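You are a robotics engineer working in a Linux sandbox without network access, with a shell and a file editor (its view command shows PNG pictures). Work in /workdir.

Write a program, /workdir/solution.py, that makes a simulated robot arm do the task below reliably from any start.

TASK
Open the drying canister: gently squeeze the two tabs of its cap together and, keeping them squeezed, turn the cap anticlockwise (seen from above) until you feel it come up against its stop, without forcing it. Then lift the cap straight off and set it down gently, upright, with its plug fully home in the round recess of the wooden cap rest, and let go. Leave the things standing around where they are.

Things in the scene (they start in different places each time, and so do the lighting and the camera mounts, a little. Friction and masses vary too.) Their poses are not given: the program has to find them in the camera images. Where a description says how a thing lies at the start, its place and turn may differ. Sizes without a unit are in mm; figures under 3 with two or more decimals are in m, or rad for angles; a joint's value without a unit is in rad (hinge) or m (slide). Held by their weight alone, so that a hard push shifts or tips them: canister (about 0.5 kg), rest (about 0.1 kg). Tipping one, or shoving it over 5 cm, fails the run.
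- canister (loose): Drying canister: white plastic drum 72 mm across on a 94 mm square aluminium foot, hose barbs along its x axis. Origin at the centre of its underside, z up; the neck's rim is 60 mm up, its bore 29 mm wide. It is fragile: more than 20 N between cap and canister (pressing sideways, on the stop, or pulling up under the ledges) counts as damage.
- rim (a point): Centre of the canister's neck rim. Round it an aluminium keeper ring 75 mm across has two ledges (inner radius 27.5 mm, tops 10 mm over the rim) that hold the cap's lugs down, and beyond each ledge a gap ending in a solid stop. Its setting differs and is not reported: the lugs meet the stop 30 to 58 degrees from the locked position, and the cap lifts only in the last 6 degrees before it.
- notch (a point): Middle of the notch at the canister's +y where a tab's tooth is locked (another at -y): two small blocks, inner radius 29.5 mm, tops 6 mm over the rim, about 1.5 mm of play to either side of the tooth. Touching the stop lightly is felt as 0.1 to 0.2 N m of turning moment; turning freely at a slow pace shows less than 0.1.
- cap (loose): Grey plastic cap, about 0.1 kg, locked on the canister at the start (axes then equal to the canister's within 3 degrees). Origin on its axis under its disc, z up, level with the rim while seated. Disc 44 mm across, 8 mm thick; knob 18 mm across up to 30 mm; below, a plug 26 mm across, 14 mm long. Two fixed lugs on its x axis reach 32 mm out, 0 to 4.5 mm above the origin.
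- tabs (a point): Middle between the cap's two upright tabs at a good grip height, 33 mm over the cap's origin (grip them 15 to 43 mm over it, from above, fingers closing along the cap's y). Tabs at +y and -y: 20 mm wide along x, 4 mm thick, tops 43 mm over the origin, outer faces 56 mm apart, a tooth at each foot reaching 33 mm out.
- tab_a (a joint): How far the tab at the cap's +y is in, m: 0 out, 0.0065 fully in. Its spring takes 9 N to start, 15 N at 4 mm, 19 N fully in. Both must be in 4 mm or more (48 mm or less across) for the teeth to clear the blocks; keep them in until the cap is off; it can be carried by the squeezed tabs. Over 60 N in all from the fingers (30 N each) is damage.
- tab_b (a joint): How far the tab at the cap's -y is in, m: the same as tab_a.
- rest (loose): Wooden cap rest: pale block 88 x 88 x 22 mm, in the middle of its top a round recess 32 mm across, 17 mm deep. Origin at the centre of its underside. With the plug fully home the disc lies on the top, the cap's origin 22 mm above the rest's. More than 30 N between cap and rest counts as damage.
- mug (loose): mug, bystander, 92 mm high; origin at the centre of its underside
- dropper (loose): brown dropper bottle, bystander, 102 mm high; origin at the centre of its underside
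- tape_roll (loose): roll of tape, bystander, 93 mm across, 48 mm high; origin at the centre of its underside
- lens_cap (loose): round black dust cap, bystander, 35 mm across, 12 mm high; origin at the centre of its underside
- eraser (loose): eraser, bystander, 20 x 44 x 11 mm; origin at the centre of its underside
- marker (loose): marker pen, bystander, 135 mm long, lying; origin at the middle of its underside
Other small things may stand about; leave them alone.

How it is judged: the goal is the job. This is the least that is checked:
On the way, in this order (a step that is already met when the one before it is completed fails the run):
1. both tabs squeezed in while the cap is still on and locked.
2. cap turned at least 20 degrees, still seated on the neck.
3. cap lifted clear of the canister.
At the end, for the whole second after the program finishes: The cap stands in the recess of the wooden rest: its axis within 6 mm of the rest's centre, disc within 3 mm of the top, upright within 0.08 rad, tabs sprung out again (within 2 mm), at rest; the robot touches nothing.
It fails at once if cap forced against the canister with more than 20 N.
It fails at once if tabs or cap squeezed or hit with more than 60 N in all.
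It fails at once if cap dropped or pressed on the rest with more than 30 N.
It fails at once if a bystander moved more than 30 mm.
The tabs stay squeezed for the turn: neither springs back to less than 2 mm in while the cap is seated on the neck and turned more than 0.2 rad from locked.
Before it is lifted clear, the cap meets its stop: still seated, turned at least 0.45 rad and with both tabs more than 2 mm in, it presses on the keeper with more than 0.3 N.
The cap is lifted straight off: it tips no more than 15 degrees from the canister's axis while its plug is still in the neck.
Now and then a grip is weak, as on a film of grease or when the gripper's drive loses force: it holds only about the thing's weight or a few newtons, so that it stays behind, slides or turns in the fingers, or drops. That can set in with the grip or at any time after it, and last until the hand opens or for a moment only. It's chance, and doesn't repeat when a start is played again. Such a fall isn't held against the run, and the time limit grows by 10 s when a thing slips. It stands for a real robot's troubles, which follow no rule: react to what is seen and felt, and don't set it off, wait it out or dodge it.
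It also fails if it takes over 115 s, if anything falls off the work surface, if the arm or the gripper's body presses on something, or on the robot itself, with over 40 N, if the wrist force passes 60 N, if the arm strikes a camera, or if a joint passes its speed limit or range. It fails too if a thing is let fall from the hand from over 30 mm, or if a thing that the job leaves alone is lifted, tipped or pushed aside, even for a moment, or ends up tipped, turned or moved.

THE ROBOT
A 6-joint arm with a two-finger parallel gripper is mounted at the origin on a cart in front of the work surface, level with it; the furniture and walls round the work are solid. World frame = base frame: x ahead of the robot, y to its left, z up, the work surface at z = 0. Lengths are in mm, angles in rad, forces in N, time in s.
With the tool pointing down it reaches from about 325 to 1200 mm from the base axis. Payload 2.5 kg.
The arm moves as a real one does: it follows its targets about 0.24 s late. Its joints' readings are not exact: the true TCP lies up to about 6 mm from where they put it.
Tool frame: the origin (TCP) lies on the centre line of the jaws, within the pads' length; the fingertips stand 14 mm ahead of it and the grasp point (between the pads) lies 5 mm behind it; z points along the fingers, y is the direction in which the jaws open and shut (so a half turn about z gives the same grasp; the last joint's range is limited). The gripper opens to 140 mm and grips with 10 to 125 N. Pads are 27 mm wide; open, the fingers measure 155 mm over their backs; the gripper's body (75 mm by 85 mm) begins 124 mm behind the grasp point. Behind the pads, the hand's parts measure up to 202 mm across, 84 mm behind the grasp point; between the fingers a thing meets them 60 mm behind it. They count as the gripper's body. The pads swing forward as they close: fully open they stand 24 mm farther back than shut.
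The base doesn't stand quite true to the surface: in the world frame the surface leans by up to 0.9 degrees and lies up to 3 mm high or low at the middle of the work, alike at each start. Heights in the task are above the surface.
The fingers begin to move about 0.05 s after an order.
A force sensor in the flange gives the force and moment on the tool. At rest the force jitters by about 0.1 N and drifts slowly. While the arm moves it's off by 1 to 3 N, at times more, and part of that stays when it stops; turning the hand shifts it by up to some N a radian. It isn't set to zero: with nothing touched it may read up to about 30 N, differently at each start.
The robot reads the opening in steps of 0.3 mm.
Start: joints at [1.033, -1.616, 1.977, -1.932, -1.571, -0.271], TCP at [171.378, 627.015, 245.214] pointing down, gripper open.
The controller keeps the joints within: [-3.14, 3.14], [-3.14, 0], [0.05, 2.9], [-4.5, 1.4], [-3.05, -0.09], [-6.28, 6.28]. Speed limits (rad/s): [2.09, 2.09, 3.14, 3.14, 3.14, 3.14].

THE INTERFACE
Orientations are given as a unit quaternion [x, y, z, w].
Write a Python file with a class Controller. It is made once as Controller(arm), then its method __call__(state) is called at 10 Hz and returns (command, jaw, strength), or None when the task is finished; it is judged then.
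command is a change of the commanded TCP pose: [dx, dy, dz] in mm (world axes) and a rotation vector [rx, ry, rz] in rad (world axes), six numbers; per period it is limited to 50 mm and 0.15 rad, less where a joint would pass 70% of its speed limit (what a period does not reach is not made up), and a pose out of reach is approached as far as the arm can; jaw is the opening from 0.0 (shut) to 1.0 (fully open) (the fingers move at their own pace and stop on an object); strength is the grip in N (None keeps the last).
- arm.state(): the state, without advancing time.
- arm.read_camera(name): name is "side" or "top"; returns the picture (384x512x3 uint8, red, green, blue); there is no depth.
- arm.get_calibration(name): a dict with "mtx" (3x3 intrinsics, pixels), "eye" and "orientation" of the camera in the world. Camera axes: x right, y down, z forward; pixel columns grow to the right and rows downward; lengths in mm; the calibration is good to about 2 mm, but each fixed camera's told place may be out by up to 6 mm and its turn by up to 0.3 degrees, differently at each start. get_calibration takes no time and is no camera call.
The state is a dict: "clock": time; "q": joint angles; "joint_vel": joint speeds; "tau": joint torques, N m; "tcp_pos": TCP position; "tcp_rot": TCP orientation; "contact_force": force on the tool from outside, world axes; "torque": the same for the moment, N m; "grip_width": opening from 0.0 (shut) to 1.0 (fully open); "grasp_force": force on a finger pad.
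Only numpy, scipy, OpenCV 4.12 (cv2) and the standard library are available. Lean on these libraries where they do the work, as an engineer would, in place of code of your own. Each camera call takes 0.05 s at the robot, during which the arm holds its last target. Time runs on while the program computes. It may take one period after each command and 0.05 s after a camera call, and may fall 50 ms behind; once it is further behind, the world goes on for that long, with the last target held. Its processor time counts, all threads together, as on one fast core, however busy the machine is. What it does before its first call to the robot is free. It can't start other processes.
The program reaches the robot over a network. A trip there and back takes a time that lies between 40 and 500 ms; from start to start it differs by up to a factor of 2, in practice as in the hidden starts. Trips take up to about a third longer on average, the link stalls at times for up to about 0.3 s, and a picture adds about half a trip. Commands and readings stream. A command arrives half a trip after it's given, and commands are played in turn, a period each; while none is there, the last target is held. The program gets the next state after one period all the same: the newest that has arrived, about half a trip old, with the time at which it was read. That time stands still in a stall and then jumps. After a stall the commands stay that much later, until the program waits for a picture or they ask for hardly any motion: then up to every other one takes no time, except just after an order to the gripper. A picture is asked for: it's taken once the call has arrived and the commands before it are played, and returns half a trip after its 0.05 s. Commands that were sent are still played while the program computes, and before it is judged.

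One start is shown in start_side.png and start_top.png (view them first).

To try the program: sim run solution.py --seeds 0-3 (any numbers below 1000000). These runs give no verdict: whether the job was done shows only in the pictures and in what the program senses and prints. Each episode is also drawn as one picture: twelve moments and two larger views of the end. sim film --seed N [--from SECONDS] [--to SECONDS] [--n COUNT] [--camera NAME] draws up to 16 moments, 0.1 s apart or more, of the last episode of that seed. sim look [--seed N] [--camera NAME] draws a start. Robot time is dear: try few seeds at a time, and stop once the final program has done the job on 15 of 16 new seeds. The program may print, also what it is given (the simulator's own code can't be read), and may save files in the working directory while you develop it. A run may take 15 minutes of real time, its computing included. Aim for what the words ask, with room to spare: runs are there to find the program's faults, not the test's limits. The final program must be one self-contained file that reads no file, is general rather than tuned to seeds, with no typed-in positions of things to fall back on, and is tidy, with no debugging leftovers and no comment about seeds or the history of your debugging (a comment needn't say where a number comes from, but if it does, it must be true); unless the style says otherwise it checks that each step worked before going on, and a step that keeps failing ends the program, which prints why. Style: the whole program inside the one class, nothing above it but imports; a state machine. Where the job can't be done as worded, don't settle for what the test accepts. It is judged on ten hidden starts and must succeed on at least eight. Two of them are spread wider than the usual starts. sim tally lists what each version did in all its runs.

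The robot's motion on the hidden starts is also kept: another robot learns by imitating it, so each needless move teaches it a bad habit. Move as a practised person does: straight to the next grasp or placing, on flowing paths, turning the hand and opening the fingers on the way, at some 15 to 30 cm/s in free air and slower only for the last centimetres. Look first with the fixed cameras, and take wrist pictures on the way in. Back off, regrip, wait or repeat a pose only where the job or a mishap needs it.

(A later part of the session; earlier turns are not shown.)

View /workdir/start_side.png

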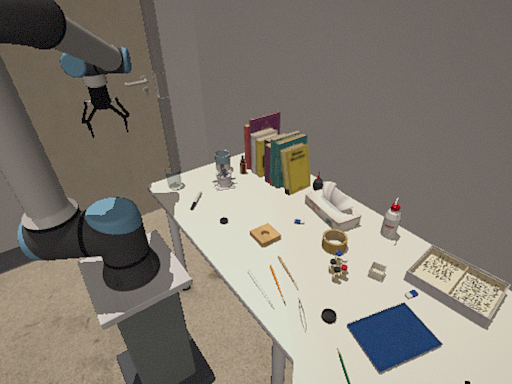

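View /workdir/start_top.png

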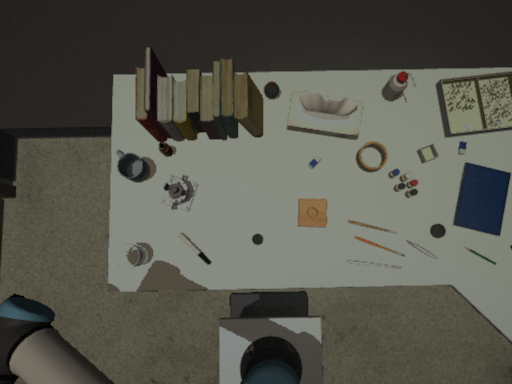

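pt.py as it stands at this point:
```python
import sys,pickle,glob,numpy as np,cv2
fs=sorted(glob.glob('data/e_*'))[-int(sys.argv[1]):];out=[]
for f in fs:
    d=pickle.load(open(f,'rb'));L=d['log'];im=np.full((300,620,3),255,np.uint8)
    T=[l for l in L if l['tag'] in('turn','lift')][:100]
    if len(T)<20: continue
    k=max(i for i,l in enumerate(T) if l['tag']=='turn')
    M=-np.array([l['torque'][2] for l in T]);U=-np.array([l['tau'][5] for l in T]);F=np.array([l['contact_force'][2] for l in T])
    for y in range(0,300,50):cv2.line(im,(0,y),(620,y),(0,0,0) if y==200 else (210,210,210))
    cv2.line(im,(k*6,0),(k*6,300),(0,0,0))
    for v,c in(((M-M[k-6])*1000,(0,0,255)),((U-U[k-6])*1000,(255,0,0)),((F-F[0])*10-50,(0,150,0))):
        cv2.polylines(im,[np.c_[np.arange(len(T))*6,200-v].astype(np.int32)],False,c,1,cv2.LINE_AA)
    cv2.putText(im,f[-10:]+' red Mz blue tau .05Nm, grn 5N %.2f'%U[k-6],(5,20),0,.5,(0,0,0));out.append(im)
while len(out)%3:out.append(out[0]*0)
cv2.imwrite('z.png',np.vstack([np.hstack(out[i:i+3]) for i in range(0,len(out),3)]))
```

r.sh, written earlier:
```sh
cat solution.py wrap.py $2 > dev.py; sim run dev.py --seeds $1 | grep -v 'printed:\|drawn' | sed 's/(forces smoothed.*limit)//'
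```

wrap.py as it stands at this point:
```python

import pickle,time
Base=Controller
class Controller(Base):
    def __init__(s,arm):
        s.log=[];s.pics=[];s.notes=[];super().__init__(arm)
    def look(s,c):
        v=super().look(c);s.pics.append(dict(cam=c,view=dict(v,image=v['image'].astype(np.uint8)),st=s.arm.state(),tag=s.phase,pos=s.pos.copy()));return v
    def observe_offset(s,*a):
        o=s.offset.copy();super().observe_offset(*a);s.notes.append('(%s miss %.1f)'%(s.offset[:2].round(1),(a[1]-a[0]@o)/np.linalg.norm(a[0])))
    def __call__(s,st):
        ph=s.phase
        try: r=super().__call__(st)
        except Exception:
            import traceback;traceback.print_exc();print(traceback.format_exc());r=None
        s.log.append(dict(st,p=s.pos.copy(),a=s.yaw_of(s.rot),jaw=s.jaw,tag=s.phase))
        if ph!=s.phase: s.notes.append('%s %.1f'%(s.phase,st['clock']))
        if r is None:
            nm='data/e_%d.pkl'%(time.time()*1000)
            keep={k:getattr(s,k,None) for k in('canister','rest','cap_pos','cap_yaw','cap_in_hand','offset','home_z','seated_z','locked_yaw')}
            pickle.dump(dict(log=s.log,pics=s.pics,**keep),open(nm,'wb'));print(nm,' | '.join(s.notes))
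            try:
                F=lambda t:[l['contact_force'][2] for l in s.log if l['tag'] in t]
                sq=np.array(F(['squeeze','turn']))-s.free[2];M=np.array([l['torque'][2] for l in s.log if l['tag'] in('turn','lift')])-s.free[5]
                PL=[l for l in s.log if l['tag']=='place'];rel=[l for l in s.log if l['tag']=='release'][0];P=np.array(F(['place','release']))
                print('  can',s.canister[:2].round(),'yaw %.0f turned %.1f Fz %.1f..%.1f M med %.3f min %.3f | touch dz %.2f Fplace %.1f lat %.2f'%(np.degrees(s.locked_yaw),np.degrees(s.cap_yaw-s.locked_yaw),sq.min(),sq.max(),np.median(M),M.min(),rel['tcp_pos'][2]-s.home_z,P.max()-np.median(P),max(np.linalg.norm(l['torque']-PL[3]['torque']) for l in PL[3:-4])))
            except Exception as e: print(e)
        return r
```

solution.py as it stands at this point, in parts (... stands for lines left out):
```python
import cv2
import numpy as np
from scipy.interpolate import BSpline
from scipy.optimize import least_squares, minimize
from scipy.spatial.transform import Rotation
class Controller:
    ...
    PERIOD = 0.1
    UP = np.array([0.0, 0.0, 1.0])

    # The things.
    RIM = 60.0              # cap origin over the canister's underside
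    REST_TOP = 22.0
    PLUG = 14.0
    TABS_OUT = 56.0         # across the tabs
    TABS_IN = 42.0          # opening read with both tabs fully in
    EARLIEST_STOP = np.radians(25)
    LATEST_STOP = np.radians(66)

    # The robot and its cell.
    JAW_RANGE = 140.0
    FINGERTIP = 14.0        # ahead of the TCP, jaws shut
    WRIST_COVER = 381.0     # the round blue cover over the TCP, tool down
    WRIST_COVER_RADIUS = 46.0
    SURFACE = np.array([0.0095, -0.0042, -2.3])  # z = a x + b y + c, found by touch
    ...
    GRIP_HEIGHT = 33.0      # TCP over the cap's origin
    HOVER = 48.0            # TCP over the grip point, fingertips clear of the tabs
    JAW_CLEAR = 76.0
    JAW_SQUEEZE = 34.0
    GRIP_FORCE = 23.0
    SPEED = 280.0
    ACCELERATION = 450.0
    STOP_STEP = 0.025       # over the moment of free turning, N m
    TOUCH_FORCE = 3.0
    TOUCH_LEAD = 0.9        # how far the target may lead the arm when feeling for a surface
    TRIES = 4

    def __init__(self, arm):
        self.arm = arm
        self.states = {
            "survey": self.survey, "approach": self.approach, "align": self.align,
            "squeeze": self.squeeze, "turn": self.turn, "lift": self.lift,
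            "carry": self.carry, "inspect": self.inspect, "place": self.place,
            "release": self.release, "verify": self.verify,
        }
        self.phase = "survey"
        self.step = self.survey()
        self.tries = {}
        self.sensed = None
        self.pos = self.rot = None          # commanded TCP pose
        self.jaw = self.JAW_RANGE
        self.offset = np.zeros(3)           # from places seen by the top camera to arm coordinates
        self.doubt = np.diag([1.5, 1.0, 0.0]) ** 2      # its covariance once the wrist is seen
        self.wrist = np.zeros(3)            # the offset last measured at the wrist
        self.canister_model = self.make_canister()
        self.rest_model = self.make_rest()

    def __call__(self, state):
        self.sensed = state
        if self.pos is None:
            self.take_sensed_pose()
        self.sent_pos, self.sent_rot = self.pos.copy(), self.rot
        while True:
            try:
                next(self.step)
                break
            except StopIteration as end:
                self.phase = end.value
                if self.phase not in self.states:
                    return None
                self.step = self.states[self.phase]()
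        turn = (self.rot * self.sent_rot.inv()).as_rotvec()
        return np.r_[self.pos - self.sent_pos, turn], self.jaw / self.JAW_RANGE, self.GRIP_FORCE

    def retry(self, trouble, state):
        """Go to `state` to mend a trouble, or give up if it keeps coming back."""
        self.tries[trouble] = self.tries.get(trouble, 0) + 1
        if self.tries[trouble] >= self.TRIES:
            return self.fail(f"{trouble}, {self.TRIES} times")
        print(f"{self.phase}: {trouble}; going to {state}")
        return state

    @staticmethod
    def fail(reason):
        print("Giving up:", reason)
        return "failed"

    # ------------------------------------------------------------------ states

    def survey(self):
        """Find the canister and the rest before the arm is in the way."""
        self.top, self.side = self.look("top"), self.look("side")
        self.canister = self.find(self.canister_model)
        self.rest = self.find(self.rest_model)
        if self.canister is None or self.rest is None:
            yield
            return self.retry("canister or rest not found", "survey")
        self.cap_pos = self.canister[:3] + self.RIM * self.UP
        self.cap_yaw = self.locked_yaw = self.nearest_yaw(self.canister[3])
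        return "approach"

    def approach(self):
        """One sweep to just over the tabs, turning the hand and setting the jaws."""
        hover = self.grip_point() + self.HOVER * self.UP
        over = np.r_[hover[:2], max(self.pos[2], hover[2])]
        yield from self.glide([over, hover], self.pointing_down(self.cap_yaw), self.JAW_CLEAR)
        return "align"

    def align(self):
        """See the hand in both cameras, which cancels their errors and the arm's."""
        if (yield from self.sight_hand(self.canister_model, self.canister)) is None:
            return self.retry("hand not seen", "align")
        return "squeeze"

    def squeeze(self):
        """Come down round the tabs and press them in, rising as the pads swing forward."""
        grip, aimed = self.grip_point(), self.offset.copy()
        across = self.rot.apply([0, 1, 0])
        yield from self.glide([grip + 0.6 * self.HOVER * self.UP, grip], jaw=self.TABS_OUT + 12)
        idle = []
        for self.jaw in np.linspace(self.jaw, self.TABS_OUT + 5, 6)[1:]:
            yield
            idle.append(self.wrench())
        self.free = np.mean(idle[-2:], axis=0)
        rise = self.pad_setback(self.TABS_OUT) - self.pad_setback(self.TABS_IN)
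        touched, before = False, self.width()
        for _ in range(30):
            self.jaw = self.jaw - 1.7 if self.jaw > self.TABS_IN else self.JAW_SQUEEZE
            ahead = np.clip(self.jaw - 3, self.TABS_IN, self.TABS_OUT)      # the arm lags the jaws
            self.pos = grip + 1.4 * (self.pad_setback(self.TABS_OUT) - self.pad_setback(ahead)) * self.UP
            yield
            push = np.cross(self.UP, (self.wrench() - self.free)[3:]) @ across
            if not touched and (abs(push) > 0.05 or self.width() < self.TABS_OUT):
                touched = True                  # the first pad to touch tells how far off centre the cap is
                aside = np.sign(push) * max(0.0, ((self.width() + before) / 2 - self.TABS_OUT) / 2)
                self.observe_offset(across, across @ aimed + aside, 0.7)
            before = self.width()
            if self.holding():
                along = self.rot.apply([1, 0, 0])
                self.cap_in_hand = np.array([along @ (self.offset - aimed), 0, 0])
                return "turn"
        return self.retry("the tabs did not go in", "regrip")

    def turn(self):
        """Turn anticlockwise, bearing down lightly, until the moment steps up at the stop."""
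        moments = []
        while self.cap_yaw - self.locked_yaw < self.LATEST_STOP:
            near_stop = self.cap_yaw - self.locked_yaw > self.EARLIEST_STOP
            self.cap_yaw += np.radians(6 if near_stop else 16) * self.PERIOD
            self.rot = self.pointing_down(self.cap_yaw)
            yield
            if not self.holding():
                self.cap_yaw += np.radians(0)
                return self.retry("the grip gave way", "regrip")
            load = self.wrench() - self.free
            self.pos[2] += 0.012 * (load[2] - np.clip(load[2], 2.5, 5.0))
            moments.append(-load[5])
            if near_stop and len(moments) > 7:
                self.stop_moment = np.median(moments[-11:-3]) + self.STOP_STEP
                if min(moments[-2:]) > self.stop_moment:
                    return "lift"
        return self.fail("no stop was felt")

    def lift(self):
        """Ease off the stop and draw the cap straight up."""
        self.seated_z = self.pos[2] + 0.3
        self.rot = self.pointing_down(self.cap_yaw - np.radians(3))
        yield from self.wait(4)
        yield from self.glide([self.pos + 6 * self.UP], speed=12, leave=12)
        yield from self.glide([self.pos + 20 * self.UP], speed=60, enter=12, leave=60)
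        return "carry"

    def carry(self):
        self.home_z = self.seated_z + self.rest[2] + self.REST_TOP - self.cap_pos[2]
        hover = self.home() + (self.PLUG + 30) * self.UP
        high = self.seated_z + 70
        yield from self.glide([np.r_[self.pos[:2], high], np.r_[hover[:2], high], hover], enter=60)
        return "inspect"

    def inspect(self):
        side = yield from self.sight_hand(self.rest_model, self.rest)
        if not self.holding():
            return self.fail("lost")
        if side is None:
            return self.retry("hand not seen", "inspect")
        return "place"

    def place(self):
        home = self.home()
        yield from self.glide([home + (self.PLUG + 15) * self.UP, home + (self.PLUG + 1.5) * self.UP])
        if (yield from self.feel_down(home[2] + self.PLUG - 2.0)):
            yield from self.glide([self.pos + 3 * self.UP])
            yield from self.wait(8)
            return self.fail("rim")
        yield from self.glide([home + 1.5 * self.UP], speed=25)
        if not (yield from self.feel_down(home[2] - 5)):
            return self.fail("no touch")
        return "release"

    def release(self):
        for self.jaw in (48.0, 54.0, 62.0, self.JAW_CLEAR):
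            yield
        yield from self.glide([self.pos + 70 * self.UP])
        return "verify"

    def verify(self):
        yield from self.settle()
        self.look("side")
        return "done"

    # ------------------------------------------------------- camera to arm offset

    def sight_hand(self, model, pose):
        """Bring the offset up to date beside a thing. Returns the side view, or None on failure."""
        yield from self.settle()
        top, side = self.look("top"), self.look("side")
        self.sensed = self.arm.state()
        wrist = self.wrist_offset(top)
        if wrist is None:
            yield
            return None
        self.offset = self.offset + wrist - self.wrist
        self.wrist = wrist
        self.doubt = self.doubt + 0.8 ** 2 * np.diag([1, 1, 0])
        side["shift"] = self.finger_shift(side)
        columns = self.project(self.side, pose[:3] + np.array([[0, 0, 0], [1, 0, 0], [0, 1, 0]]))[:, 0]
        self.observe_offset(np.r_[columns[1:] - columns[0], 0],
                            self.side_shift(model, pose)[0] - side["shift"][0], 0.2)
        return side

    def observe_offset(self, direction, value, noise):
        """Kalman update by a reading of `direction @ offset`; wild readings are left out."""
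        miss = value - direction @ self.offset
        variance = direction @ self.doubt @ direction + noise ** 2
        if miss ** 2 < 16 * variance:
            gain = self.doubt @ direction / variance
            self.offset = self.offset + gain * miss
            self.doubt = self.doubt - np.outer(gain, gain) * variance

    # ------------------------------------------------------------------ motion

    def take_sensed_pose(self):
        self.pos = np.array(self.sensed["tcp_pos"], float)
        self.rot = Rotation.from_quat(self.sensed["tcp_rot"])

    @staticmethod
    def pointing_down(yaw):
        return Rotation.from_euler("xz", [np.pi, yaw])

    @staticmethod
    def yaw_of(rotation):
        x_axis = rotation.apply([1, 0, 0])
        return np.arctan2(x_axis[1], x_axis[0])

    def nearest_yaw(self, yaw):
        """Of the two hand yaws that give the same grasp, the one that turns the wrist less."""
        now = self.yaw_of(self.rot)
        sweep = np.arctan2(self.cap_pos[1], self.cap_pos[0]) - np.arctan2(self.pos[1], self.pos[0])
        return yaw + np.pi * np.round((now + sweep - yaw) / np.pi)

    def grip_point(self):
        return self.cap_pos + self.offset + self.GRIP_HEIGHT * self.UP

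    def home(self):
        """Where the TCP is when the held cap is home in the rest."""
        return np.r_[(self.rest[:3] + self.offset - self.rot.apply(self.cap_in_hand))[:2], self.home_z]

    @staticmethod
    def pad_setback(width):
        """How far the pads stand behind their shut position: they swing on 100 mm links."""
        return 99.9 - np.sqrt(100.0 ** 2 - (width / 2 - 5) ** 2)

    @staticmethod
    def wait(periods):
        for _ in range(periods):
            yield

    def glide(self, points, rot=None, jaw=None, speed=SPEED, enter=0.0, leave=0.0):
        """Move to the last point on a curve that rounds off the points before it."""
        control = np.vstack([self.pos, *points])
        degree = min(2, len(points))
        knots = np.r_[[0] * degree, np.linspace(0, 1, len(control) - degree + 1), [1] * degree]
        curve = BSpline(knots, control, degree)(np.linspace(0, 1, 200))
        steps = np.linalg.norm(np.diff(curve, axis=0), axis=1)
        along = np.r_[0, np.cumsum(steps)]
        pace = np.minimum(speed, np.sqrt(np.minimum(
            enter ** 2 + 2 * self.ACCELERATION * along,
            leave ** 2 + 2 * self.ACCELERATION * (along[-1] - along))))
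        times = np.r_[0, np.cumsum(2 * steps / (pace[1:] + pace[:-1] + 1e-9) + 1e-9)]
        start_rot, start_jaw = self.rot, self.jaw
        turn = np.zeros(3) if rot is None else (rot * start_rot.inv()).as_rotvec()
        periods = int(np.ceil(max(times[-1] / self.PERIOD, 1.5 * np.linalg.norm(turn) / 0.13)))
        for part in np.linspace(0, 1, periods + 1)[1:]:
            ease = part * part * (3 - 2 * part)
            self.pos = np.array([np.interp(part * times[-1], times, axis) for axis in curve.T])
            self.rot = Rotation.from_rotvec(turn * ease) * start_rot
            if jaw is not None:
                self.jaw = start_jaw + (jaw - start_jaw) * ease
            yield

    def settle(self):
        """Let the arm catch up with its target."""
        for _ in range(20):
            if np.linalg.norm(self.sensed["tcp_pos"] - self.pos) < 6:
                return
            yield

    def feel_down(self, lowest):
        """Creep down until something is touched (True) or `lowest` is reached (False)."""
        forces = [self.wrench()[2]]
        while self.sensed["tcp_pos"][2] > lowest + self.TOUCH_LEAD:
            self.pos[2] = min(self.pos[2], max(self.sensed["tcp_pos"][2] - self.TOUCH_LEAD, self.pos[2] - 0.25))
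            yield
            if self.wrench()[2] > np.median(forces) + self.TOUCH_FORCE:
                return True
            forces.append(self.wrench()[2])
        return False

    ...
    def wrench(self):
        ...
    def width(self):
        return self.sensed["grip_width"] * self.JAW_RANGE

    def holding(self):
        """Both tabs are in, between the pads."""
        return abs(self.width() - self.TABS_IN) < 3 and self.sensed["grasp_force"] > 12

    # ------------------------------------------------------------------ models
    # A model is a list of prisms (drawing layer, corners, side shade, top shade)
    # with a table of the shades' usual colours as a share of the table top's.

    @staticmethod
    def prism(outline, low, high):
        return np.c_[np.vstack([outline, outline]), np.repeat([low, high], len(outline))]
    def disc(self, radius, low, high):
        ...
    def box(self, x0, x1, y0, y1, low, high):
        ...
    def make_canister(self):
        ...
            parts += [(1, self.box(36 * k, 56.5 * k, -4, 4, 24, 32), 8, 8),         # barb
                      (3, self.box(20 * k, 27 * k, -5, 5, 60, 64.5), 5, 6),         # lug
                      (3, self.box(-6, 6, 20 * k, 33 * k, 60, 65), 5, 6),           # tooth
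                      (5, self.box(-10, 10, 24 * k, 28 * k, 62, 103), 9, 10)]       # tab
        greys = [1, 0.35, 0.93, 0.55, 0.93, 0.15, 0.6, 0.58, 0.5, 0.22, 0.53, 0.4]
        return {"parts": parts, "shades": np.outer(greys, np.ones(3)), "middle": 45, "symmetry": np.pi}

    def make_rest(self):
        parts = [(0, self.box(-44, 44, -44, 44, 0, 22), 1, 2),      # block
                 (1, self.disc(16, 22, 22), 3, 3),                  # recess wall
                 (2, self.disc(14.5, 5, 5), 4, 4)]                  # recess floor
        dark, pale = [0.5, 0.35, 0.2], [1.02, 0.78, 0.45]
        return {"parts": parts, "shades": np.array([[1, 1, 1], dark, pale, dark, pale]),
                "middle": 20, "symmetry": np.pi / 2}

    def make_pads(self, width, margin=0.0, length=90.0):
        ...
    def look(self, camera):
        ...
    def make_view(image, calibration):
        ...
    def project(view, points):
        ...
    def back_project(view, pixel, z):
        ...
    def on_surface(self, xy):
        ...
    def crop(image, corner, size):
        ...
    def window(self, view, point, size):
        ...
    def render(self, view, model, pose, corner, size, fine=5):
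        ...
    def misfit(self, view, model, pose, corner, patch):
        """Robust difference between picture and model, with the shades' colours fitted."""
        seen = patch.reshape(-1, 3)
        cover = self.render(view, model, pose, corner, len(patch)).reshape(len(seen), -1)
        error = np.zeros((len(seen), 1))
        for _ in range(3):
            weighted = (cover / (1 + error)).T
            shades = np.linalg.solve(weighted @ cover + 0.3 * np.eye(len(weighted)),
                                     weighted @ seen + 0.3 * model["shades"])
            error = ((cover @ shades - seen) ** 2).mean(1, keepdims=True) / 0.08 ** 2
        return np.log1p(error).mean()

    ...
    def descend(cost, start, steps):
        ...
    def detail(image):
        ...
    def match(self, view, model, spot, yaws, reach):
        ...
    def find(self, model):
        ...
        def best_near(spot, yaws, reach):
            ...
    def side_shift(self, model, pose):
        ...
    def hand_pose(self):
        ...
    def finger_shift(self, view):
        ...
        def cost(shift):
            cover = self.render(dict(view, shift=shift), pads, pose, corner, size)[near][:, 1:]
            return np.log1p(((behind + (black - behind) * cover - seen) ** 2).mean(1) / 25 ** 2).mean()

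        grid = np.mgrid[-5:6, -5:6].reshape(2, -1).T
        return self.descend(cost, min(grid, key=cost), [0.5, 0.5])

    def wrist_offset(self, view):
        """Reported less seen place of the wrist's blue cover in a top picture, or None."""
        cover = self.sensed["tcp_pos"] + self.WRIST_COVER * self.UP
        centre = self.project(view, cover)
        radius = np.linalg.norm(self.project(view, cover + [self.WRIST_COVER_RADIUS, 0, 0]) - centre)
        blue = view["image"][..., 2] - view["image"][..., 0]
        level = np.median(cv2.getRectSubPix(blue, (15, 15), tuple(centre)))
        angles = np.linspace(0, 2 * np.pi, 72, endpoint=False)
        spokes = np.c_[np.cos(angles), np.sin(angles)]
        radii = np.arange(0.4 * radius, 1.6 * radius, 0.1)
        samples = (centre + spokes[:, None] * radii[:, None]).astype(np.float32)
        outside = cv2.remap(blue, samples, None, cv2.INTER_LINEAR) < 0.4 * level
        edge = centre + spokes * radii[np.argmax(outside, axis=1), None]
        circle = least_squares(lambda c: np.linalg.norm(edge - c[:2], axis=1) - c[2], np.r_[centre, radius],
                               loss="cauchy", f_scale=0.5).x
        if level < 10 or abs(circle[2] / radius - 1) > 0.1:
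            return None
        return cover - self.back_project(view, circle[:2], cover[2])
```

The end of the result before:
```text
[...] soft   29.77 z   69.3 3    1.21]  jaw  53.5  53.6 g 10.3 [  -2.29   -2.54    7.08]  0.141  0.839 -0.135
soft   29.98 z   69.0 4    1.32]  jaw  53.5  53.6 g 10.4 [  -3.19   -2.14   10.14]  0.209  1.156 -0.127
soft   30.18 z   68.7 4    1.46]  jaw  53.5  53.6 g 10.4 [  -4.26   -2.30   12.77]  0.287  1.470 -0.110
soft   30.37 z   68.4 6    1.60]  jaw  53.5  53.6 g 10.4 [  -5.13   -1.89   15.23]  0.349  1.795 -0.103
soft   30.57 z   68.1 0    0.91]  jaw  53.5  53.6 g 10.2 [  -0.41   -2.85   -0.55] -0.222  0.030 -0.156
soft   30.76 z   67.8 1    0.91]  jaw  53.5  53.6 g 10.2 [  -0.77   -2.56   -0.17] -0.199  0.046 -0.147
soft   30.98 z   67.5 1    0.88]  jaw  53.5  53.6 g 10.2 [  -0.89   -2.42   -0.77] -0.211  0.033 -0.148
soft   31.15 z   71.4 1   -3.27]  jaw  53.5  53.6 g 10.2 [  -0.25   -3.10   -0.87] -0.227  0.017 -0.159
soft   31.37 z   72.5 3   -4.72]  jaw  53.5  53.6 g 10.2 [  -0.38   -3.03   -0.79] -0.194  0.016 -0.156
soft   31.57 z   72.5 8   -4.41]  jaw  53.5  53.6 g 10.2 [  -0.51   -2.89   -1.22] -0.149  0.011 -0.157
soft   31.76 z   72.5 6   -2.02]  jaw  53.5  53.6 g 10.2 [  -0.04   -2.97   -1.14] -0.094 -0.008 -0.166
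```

```bash
cd /workdir; python3 - <<'E'
s=open('solution.py').read()
a=s.index("    def squeeze(self)"); b=s.index("    # ------------------------------------------------------- camera to arm")
s=s[:a]+'''    def squeeze(self):
        """Come down round the tabs and press them in, rising as the pads swing forward."""
        grip, aimed = self.grip_point(), self.offset.copy()
        along, across, down = self.rot.as_matrix().T
        way_in = grip + 0.6 * down * (down @ (self.pos - grip))
        if (yield from self.watch(self.glide([way_in, grip], jaw=self.TABS_OUT + 12), self.bump_test())):
            return self.retry("the fingers landed on something", "relocate")
        for self.jaw in np.linspace(self.jaw, self.TABS_OUT + 5, 6)[1:]:
            yield
        self.free = self.wrench()
        touched, before = not self.untouched, self.width()
        self.untouched = False
        for _ in range(25):
            self.jaw = self.jaw - 1.7 if self.jaw > self.TABS_IN else self.JAW_SQUEEZE
            ahead = np.clip(self.jaw - 3, self.TABS_IN, self.TABS_OUT)      # the arm lags the jaws
            self.pos = grip - 1.3 * (self.pad_setback(self.TABS_OUT) - self.pad_setback(ahead)) * down
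            yield
            push = np.cross(self.UP, (self.wrench() - self.free)[3:]) @ across
            if not touched and (abs(push) > 0.06 or self.width() < self.TABS_OUT):
                touched = True                  # the first pad to touch tells how far off centre the cap is
                aside = np.sign(push) * max(0.0, ((self.width() + before) / 2 - self.TABS_OUT) / 2)
                self.observe_offset(across, across @ aimed + aside, 0.7)
            before = self.width()
            if self.squeezed() and self.jaw == self.JAW_SQUEEZE:
                self.cap_in_hand = np.array([along @ (self.offset - aimed), 0, 0])
                return "turn" if self.on_canister else "carry"
        return self.retry("the tabs did not go in", "relocate" if self.empty() else "regrip")

    def turn(self):
        """Turn anticlockwise, bearing down lightly, until the moment steps up at the stop."""
        if self.cap_yaw - self.locked_yaw > self.SLOW_FROM:     # resumed: the stop may be right here
            self.cap_yaw -= np.radians(7)
            yield from self.glide([self.pos], self.pointing_down(self.cap_yaw))
        readings, clock = [], None
        while self.cap_yaw - self.locked_yaw < self.LATEST_STOP:
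            slow = self.cap_yaw - self.locked_yaw > self.SLOW_FROM
            self.cap_yaw += np.radians(6 if slow else 16) * self.PERIOD
            self.rot = self.pointing_down(self.cap_yaw)
            yield
            if not self.squeezed():
                return self.retry("the grip gave way", "regrip")
            if self.sensed["clock"] == clock:
                continue
            clock = self.sensed["clock"]
            load = self.wrench() - self.free
            self.pos[2] += 0.012 * (load[2] - np.clip(load[2], 2.0, 4.5))
            readings.append((-load[5], -self.sensed["tau"][5]))
            if slow and self.at_stop(*np.transpose(readings)):
                return "lift"
        return self.fail("no stop was felt")

    def lift(self):
        """Ease off the stop and draw the cap straight up, minding that the canister stays."""
        seated = self.pos.copy()
        self.hold_height = seated[2] - self.cap_pos[2]
        self.cap_yaw -= np.radians(3)
        self.rot = self.pointing_down(self.cap_yaw)
        yield from self.wait(3)
        loads = [0.0, 0.0]

        def heavy():
            loads.append((self.wrench() - self.free)[2])
            return max(loads[-3:]) < -self.CANISTER_PULL

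        if (yield from self.watch(self.glide([seated + 10 * self.UP], speed=11, leave=11), heavy)):
            yield from self.glide([seated + 0.3 * self.UP], speed=15)
            yield from self.wait(5)
            return self.retry("the cap is still under the ledges", "turn")
        yield from self.glide([seated + 26 * self.UP], speed=60, enter=11, leave=60)
        return "carry"

    def carry(self):
        """Over the table's clutter to just above the recess."""
        hover = self.home() + (self.PLUG + self.CLEARANCE) * self.UP
        high = self.hold_height + self.CARRY_HEIGHT
        if np.linalg.norm((hover - self.pos)[:2]) < 60:
            high = max(hover[2], self.pos[2])
        route = [np.r_[self.pos[:2], high], np.r_[hover[:2], high], hover]
        level = self.pointing_down(self.yaw_of(self.rot))
        if (yield from self.watch(self.glide(route, level, enter=60 if self.on_canister else 0), self.empty)):
            return self.retry("the cap slipped out", "relocate")
        return "inspect"

    def inspect(self):
        """See the hand beside the rest, and whether the cap has slid down between the pads."""
        side = yield from self.sight_hand(self.rest_model, self.rest)
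        if self.empty():
            return self.retry("the cap slipped out", "relocate")
        if side is None:
            return self.retry("hand not seen", "inspect")
        slid = self.cap_drop(side) - self.hold_height
        self.margin = 1.5
        if abs(slid) > 3.5:
            print(f"inspect: the cap has slid {slid:.0f} mm in the fingers")
            self.hold_height += slid
            self.margin = 4.0
        elif not (self.on_canister and self.squeezed()):
            self.margin = 4.0
        return "place"

    def place(self):
        """Lower the plug into the recess, feeling first for its rim and then for home."""
        rim = self.home() + self.PLUG * self.UP
        for aside in self.search_pattern():
            over = rim + aside + self.margin * self.UP
            way_in = np.r_[over[:2], (self.pos[2] + over[2]) / 2]
            yield from self.glide([way_in, over], speed=80)
            touch = yield from self.feel_down(rim[2] - self.margin - 0.8)
            if self.empty():
                return self.retry("the cap slipped out", "relocate")
            if not touch:
                break
            print("place: the plug met the top of the rest; trying beside")
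            self.pos[2] = self.sensed["tcp_pos"][2] + 2.5
            yield from self.wait(3)
        else:
            return self.fail("the recess was not found")
        home = over - (self.PLUG + self.margin) * self.UP
        if not (yield from self.watch(self.glide([home + self.margin * self.UP], speed=25), self.bump_test())):
            yield from self.feel_down(home[2] - self.margin - 3)
        return "release"

    def release(self):
        """Let the tabs out, which also draws the pads back, and rise clear."""
        for self.jaw in (48.0, 54.0, 62.0, self.JAW_CLEAR):
            yield
        yield from self.glide([self.pos + 60 * self.UP])
        return "verify"

    def verify(self):
        yield from self.settle()
        self.look("side")
        return "done"

    def regrip(self):
        """Let go of the seated cap where it is, to take a fresh grip."""
        self.rot = self.pointing_down(self.yaw_of(Rotation.from_quat(self.sensed["tcp_rot"]))) \\
            if self.on_canister else self.rot
        self.cap_yaw += self.wrap(self.yaw_of(self.rot) - self.cap_yaw)
        self.jaw = self.JAW_CLEAR
        yield from self.wait(6)
        return "squeeze"

    def relocate(self):
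        """Move the arm out of the top camera's way and find where the cap has come to lie."""
        self.jaw = self.JAW_CLEAR
        bearing = np.arctan2(self.pos[1], self.pos[0]) + 0.75
        aside = np.array([480 * np.cos(bearing), 480 * np.sin(bearing), 220])
        yield from self.glide([np.r_[self.pos[:2], aside[2]], aside], self.pointing_down(self.yaw_of(self.rot)))
        yield from self.settle()
        top, side = self.look("top"), self.look("side")
        return self.fail("lost")

'''+s[b:]
s=s.replace('''"release": self.release, "verify": self.verify,
''','''"release": self.release, "verify": self.verify,
            "regrip": self.regrip, "relocate": self.relocate,
''')
s=s.replace("    EARLIEST_STOP = np.radians(25)\n    LATEST_STOP = np.radians(66)\n","")
s=s.replace("    STOP_STEP = 0.025 ","""    SLOW_FROM = np.radians(21)      # of the turn
    LATEST_STOP = np.radians(70)
    CARRY_HEIGHT = 130.0    # of the cap's origin
    CLEARANCE = 30.0        # plug over the rest while the cap is inspected
    CANISTER_PULL = 4.3     # more than the cap's weight, less than the canister's with it
    STOP_STEP = 0.022 """)
s=s.replace("        self.canister_model = self.make_canister()","        self.on_canister = self.untouched = True\n        self.canister_model = self.make_canister()")
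s=s.replace("return np.r_[(self.rest[:3] + self.offset - self.rot.apply(self.cap_in_hand))[:2], self.home_z]","return (self.rest[:3] + self.offset - self.rot.apply(self.cap_in_hand) * [1, 1, 0]\n                + (self.REST_TOP + self.hold_height) * self.UP)")
s=s.replace('''    def nearest_yaw''','''    @staticmethod
    def wrap(angle):
        return (angle + np.pi) % (2 * np.pi) - np.pi

    def nearest_yaw''')
a=s.index("    def feel_down"); b=s.index("    # ------------------------------------------------------------------ models")
s=s[:a]+'''    @staticmethod
    def watch(motion, alarm):
        """Run a motion, but break it off and return True as soon as `alarm()` holds."""
        for _ in motion:
            yield
            if alarm():
                return True
        return False

    def feel_down(self, lowest):
        """Creep down until something is touched (True) or the TCP is at `lowest` (False)."""
        forces = [self.wrench()[2]]
        for _ in range(150):
            height = self.sensed["tcp_pos"][2]
            if height < lowest or self.empty():
                return False
            self.pos[2] = np.clip(height - self.TOUCH_LEAD, self.pos[2] - 0.3, self.pos[2])
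            yield
            if self.wrench()[2] > np.median(forces) + self.TOUCH_FORCE:
                break
            forces.append(self.wrench()[2])
        return True

    def search_pattern(self):
        """Sideways shifts at which to try the plug, likeliest first."""
        spots = [radius * np.array([np.cos(angle), np.sin(angle), 0])
                 for radius, count in ((0, 1), (4.5, 6), (8.5, 12))
                 for angle in np.linspace(0, 2 * np.pi, count, endpoint=False)]
        weights = np.linalg.inv(self.doubt + 4 * np.eye(3))
        return sorted(spots, key=lambda spot: spot @ weights @ spot)

    # ------------------------------------------------------------------- touch

    def wrench(self):
        return np.r_[self.sensed["contact_force"], self.sensed["torque"]]

    def width(self):
        return self.sensed["grip_width"] * self.JAW_RANGE

    def squeezed(self):
        """Both tabs are in, between the pads."""
        return abs(self.width() - self.TABS_IN) < 3 and self.sensed["grasp_force"] > 12

    def empty(self):
        return self.width() < self.TABS_IN - 4

    def bump_test(self):
        """A test for an upward push well beyond the force sensor's error in motion."""
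        start = self.wrench()[2]
        return lambda: self.wrench()[2] > start + 8

    def at_stop(self, flange, joint):
        """Whether two histories of the turning moment end in the step that the stop gives.

        The flange sensor drifts as the hand turns, and the last joint's torque jumps at any
        change of speed. So either both show the same step, or the joint's stays level on it.
        """
        calm = joint[:-4][np.abs(joint[:-4]) < 0.06][-20:]
        rise = joint[-4:] - (np.median(calm) if len(calm) > 2 else 0.03)
        if len(flange) < 9:
            return False
        step = flange[-2:] - np.median(flange[-8:-3])
        agreed = min(*step, *rise[-2:]) > self.STOP_STEP and np.abs(step - rise[-2:]).max() < 0.035
        return agreed or rise.min() > max(self.STOP_STEP, 0.6 * rise.max())

'''+s[b:]
s=s.replace('''    def make_rest(self):''','''    def make_cap(self, squeeze=0.0):
        parts = [(0, self.disc(13, -14, 0), 1, 2), (2, self.disc(22, 0, 8), 1, 2), (3, self.disc(9, 8, 30), 1, 2)]
        for k in (1, -1):
            parts += [(1, self.box(20 * k, 32 * k, -4, 4, 0, 4.5), 1, 2),
                      (1, self.box(-5, 5, 18 * k, (33 - squeeze) * k, 0, 5), 1, 2),
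                      (3, self.box(-10, 10, (24 - squeeze) * k, (28 - squeeze) * k, 2, 43), 1, 2)]
        return {"parts": parts, "shades": np.outer([1, 0.25, 0.55], np.ones(3)), "middle": 10, "symmetry": np.pi}

    def make_rest(self):''')
s=s.replace('''    def wrist_offset(''','''    def cap_drop(self, view):
        """How far under the TCP a side picture shows the held cap's origin."""
        pose, size = self.hand_pose(), 40
        corner = np.round(self.project(view, pose[:3] - 35 * self.UP) - size / 2).astype(int)
        seen = self.crop(view["image"], corner, size).reshape(-1, 3) / 200
        behind = self.crop(self.side["image"], corner, size).reshape(-1, 3) / 200
        cap = self.make_cap((self.TABS_OUT - self.width()) / 2)
        pads = [(3, corners, 3, 3) for _, corners, _, _ in self.make_pads(self.width())["parts"]]

        def cost(drop):
            parts = [(layer, corners - drop * self.UP, side, top) for layer, corners, side, top in cap["parts"]]
            model = {"parts": parts + pads, "shades": np.outer([0, 0.25, 0.55, 0.1], np.ones(3))}
            cover = self.render(view, model, pose, corner, size).reshape(len(seen), -1)
            return self.shade_fit(cover[:, 1:], seen - cover[:, :1] * behind, model["shades"][1:])

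        drops = np.arange(20.0, 58.0)
        self.dbg = [cost(d) for d in drops]
        return min(drops, key=cost)

    def wrist_offset(''')
s=s.replace('''        """Robust difference between picture and model, with the shades' colours fitted."""
        seen = patch.reshape(-1, 3)
        cover = self.render(view, model, pose, corner, len(patch)).reshape(len(seen), -1)
''','''        seen = patch.reshape(-1, 3)
        cover = self.render(view, model, pose, corner, len(patch)).reshape(len(seen), -1)
        return self.shade_fit(cover, seen, model["shades"])

    @staticmethod
    def shade_fit(cover, seen, usual):
        """Robust difference between pixels and a drawn model, with the shades' colours fitted."""
''').replace('0.3 * model["shades"])','0.3 * usual)')
open('solution.py','w').write(s)
w=open('wrap.py').read()
w=w.replace("'home_z','seated_z'","'hold_height'").replace("s.home_z","s.home()[2]")
w=w.replace("    def __call__","""    def cap_drop(s,v):
        r=super().cap_drop(v);s.notes.append('(slid %.1f)'%(r-s.hold_height));return r
    def __call__""")
w=w.replace("        if r is None:\n","""        if len(s.log)%20==0 and r is not None and len(s.log)>20 and s.phase in('carry','place'): pickle.dump(dict(log=s.log),open('data/tmp_%d.pkl'%abs(s.canister[0]*1000),'wb'))
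        if r is None:
""") if 0 else w
w=w.replace("            except Exception as e: print(e)","""                G=[l for l in s.log if l['tag'] in('turn','lift','carry','inspect','place')][4:];T=[l for l in s.log if l['tag']=='turn']
                print('  width %.1f..%.1f g %.1f..%.1f sink %.2f'%(min(l['grip_width'] for l in G)*140,max(l['grip_width'] for l in G)*140,min(l['grasp_force'] for l in G),max(l['grasp_force'] for l in G),T[0]['p'][2]-T[-1]['p'][2]))
            except Exception as e: print(e)""")
open('wrap.py','w').write(w)
E
sh r.sh 9-20; python3 pt.py 12
```

View /workdir/z.png

```text
seed 9: ran (25.55 s, 1.18 s of it while the program computed)
  peaks : {'wrist_N': 25.1, 'joint_speed': 0.3}
    inspect: the cap has slid -6 mm in the fingers
    data/e_1799223712303.pkl approach 0.0 | align 4.6 | ([-5.7 -5.6] miss -0.8) | squeeze 5.0 | ([-6.  -6.5] miss 1.2) | turn 8.1 | lift 11.0 | carry 12.7 | inspect 14.0 | ([-5.4 -6.3] miss 2.0) | (slid -5.8) | place 14.4 | release 22.2 | verify 23.5 | done 23.9
      can [502.  19.] yaw 14 turned 28.4 Fz -0.4..4.5 M med -0.073 min -0.160 | touch dz 5.38 Fplace 24.4 lat 0.03
      width 40.9..41.3 g 22.4..22.8 sink 0.00
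seed 10: ran (75.35 s, 1.06 s of it while the program computed)
  peaks : {'wrist_N': 9.88, 'joint_speed': 0.29}
    inspect: the cap has slid -15 mm in the fingers
    place: the plug met the top of the rest; trying beside
    place: the plug met the top of the rest; trying beside
    place: the plug met the top of the rest; trying beside
    place: the plug met the top of the rest; trying beside
    place: the plug met the top of the rest; trying beside
    place: the plug met the top of the rest; trying beside
    place: the plug met the top of the rest; trying beside
    place: the plug met the top of the rest; trying beside
    place: the plug met the top of the rest; trying beside
    place: the plug met the top of the rest; trying beside
    place: the plug met the top of the rest; trying beside
    place: the plug met the top of the rest; trying beside
    place: the plug met the top of the rest; trying beside
    place: the plug met the top of the rest; trying beside
    place: the plug met the top of the rest; trying beside
    place: the plug met the top of the rest; trying beside
    place: the plug met the top of the rest; trying beside
    place: the plug met the top of the rest; trying beside
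    place: the plug met the top of the rest; trying beside
    Giving up: the recess was not found
    data/e_1799223794975.pkl approach 0.0 | align 4.7 | ([ 3.5 -3.5] miss 1.3) | squeeze 5.1 | ([ 1.5 -6.3] miss 4.3) | turn 8.6 | lift 14.4 | carry 16.1 | inspect 17.4 | ([ 3.1 -8.2] miss 3.9) | (slid -14.8) | place 17.9 | failed 73.8
    list index out of range
seed 11: ran (29.2 s, 1.16 s of it while the program computed)
  peaks : {'wrist_N': 9.02, 'joint_speed': 0.3}
    data/e_1799223716293.pkl approach 0.0 | align 4.2 | ([11.2 -2.2] miss 2.0) | squeeze 4.8 | ([12. -1.] miss -1.9) | turn 8.3 | lift 14.2 | carry 15.9 | inspect 17.9 | ([10.  -3.4] miss 1.1) | (slid -1.9) | place 18.3 | release 25.8 | verify 27.0 | done 27.4
      can [404. 179.] yaw -33 turned 46.4 Fz -1.1..5.4 M med 0.025 min -0.026 | touch dz -0.52 Fplace 10.7 lat 0.02
      width 40.9..41.3 g 22.4..23.3 sink -0.06
seed 12: ran (31.72 s, 1.14 s of it while the program computed)
  peaks : {'wrist_N': 5.35, 'joint_speed': 0.28}
    inspect: the cap has slid 13 mm in the fingers
    data/e_1799223719466.pkl approach 0.0 | align 4.5 | ([ 4.1 -6. ] miss 2.0) | squeeze 5.0 | ([ 3.6 -6.8] miss 1.2) | turn 8.3 | lift 11.5 | carry 13.2 | inspect 14.9 | ([ 3.6 -7.8] miss -0.2) | (slid 13.2) | place 15.3 | release 28.5 | verify 29.7 | done 30.0
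      can [577. 101.] yaw -23 turned 30.2 Fz -1.1..4.0 M med -0.300 min -0.423 | touch dz -7.19 Fplace 1.7 lat 0.07
      width 40.9..40.9 g 22.4..22.9 sink 0.00
seed 13: ran (32.15 s, 1.25 s of it while the program computed)
  peaks : {'wrist_N': 4.66, 'joint_speed': 0.22}
    inspect: the cap has slid 22 mm in the fingers
    data/e_1799223769065.pkl approach 0.0 | align 4.4 | ([ 0.3 -7.2] miss 1.6) | squeeze 4.8 | ([ 1.3 -5.6] miss -2.4) | turn 8.0 | lift 11.0 | carry 12.7 | inspect 14.4 | ([ 0.3 -3.2] miss -2.1) | (slid 22.2) | place 14.9 | release 29.0 | verify 30.2 | done 30.5
      can [629. 258.] yaw -17 turned 29.0 Fz -0.1..5.7 M med -0.029 min -0.078 | touch dz -7.15 Fplace 1.2 lat 0.05
      width 40.9..41.3 g 22.5..23.3 sink -0.03
seed 14: ran (37.68 s, 1.34 s of it while the program computed)
  peaks : {'wrist_N': 5.75, 'joint_speed': 0.24}
    inspect: the cap has slid 22 mm in the fingers
    data/e_1799223781620.pkl approach 0.0 | align 4.7 | ([  6.2 -10.1] miss 0.5) | squeeze 5.2 | ([ 6.4 -9.2] miss -1.2) | turn 8.7 | lift 14.7 | carry 16.4 | inspect 18.1 | ([ 4.7 -9.9] miss 1.6) | (slid 22.2) | place 18.6 | release 34.1 | verify 35.3 | done 35.8
      can [556. 186.] yaw 20 turned 47.0 Fz -0.6..6.2 M med 0.005 min -0.031 | touch dz -7.00 Fplace 1.0 lat 0.04
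      width 41.3..41.3 g 22.3..23.2 sink -0.03
seed 15: ran (38.68 s, 1.14 s of it while the program computed)
  peaks : {'wrist_N': 5.18, 'joint_speed': 0.26}
    inspect: the cap has slid 22 mm in the fingers
    data/e_1799223790126.pkl approach 0.0 | align 4.7 | ([ 4.4 -6.1] miss 2.8) | squeeze 5.2 | ([ 3.5 -7.4] miss 2.1) | turn 8.9 | lift 14.6 | carry 16.3 | inspect 18.1 | ([ 2.3 -7.8] miss 2.5) | (slid 22.2) | place 18.7 | release 35.0 | verify 36.2 | done 36.7
      can [517. 123.] yaw -32 turned 45.2 Fz -0.4..5.1 M med 0.066 min 0.002 | touch dz -7.07 Fplace 1.8 lat 0.07
      width 40.9..40.9 g 22.4..22.9 sink -0.02
seed 16: ran (31.03 s, 1.18 s of it while the program computed)
  peaks : {'wrist_N': 5.83, 'joint_speed': 0.28}
    inspect: the cap has slid 5 mm in the fingers
    data/e_1799223820083.pkl approach 0.0 | align 4.1 | ([ 6.  -0.7] miss -0.7) | squeeze 4.4 | ([6.8 0.8] miss -2.1) | turn 7.5 | lift 11.1 | carry 12.8 | inspect 15.3 | ([4.4 1.5] miss 4.3) | (slid 5.1) | place 15.6 | release 27.9 | verify 29.1 | done 29.4
      can [449. 173.] yaw -13 turned 32.6 Fz -0.3..5.6 M med 0.057 min -0.016 | touch dz -6.00 Fplace 6.7 lat 0.07
      width 40.9..40.9 g 22.4..22.9 sink -0.04
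seed 17: ran (25.62 s, 1.07 s of it while the program computed)
  peaks : {'wrist_N': 8.78, 'joint_speed': 0.26}
    data/e_1799223828201.pkl approach 0.0 | align 4.8 | ([ 8.4 -6.8] miss 2.0) | squeeze 5.1 | ([ 8.2 -7.1] miss 0.4) | turn 8.4 | lift 12.2 | carry 13.9 | inspect 15.3 | ([ 8.  -7.1] miss 0.7) | (slid -0.8) | place 15.7 | release 22.3 | verify 23.5 | done 23.9
      can [595.  36.] yaw -11 turned 33.8 Fz -1.6..4.8 M med 0.002 min -0.050 | touch dz -0.30 Fplace 10.0 lat 0.09
      width 40.9..41.3 g 22.4..23.3 sink -0.00
seed 18: ran (37.74 s, 1.32 s of it while the program computed)
  peaks : {'wrist_N': 5.35, 'joint_speed': 0.24}
    inspect: the cap has slid 15 mm in the fingers
    data/e_1799223857648.pkl approach 0.0 | align 4.3 | ([ 3.7 -5.5] miss 1.3) | squeeze 5.0 | ([ 2.7 -6.9] miss 2.1) | turn 8.4 | lift 15.7 | carry 17.4 | inspect 19.3 | ([  1.9 -10.6] miss 2.3) | (slid 15.2) | place 19.6 | release 34.2 | verify 35.4 | done 35.9
      can [566. 262.] yaw -29 turned 54.2 Fz -1.0..5.1 M med 0.180 min -0.029 | touch dz -7.06 Fplace 2.5 lat 0.07
      width 40.9..40.9 g 22.5..23.2 sink 0.04
seed 19: ran (28.51 s, 1.23 s of it while the program computed)
  peaks : {'wrist_N': 10.18, 'joint_speed': 0.24}
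    data/e_1799223847313.pkl approach 0.0 | align 4.5 | ([ 0.7 -9.1] miss -0.9) | squeeze 5.2 | ([ 0.2 -9.7] miss 0.9) | turn 8.7 | lift 13.5 | carry 15.2 | inspect 17.0 | ([ -2.3 -10.8] miss 5.6) | (slid -2.8) | place 17.5 | release 25.0 | verify 26.2 | done 26.6
      can [583. 204.] yaw -30 turned 39.8 Fz -0.5..8.5 M med -0.004 min -0.055 | touch dz -0.62 Fplace 11.2 lat 0.03
      width 40.9..41.3 g 22.4..23.4 sink 0.00
seed 20: ran (7.85 s, 3.53 s of it while the program computed)
  peaks : {'wrist_N': 0.04, 'joint_speed': 0.0}
    survey: canister or rest not found; going to survey
    survey: canister or rest not found; going to survey
    survey: canister or rest not found; going to survey
    Giving up: canister or rest not found, 4 times
    data/e_1799223842343.pkl failed 6.4
    'Controller' object has no attribute 'free'
12 run
```

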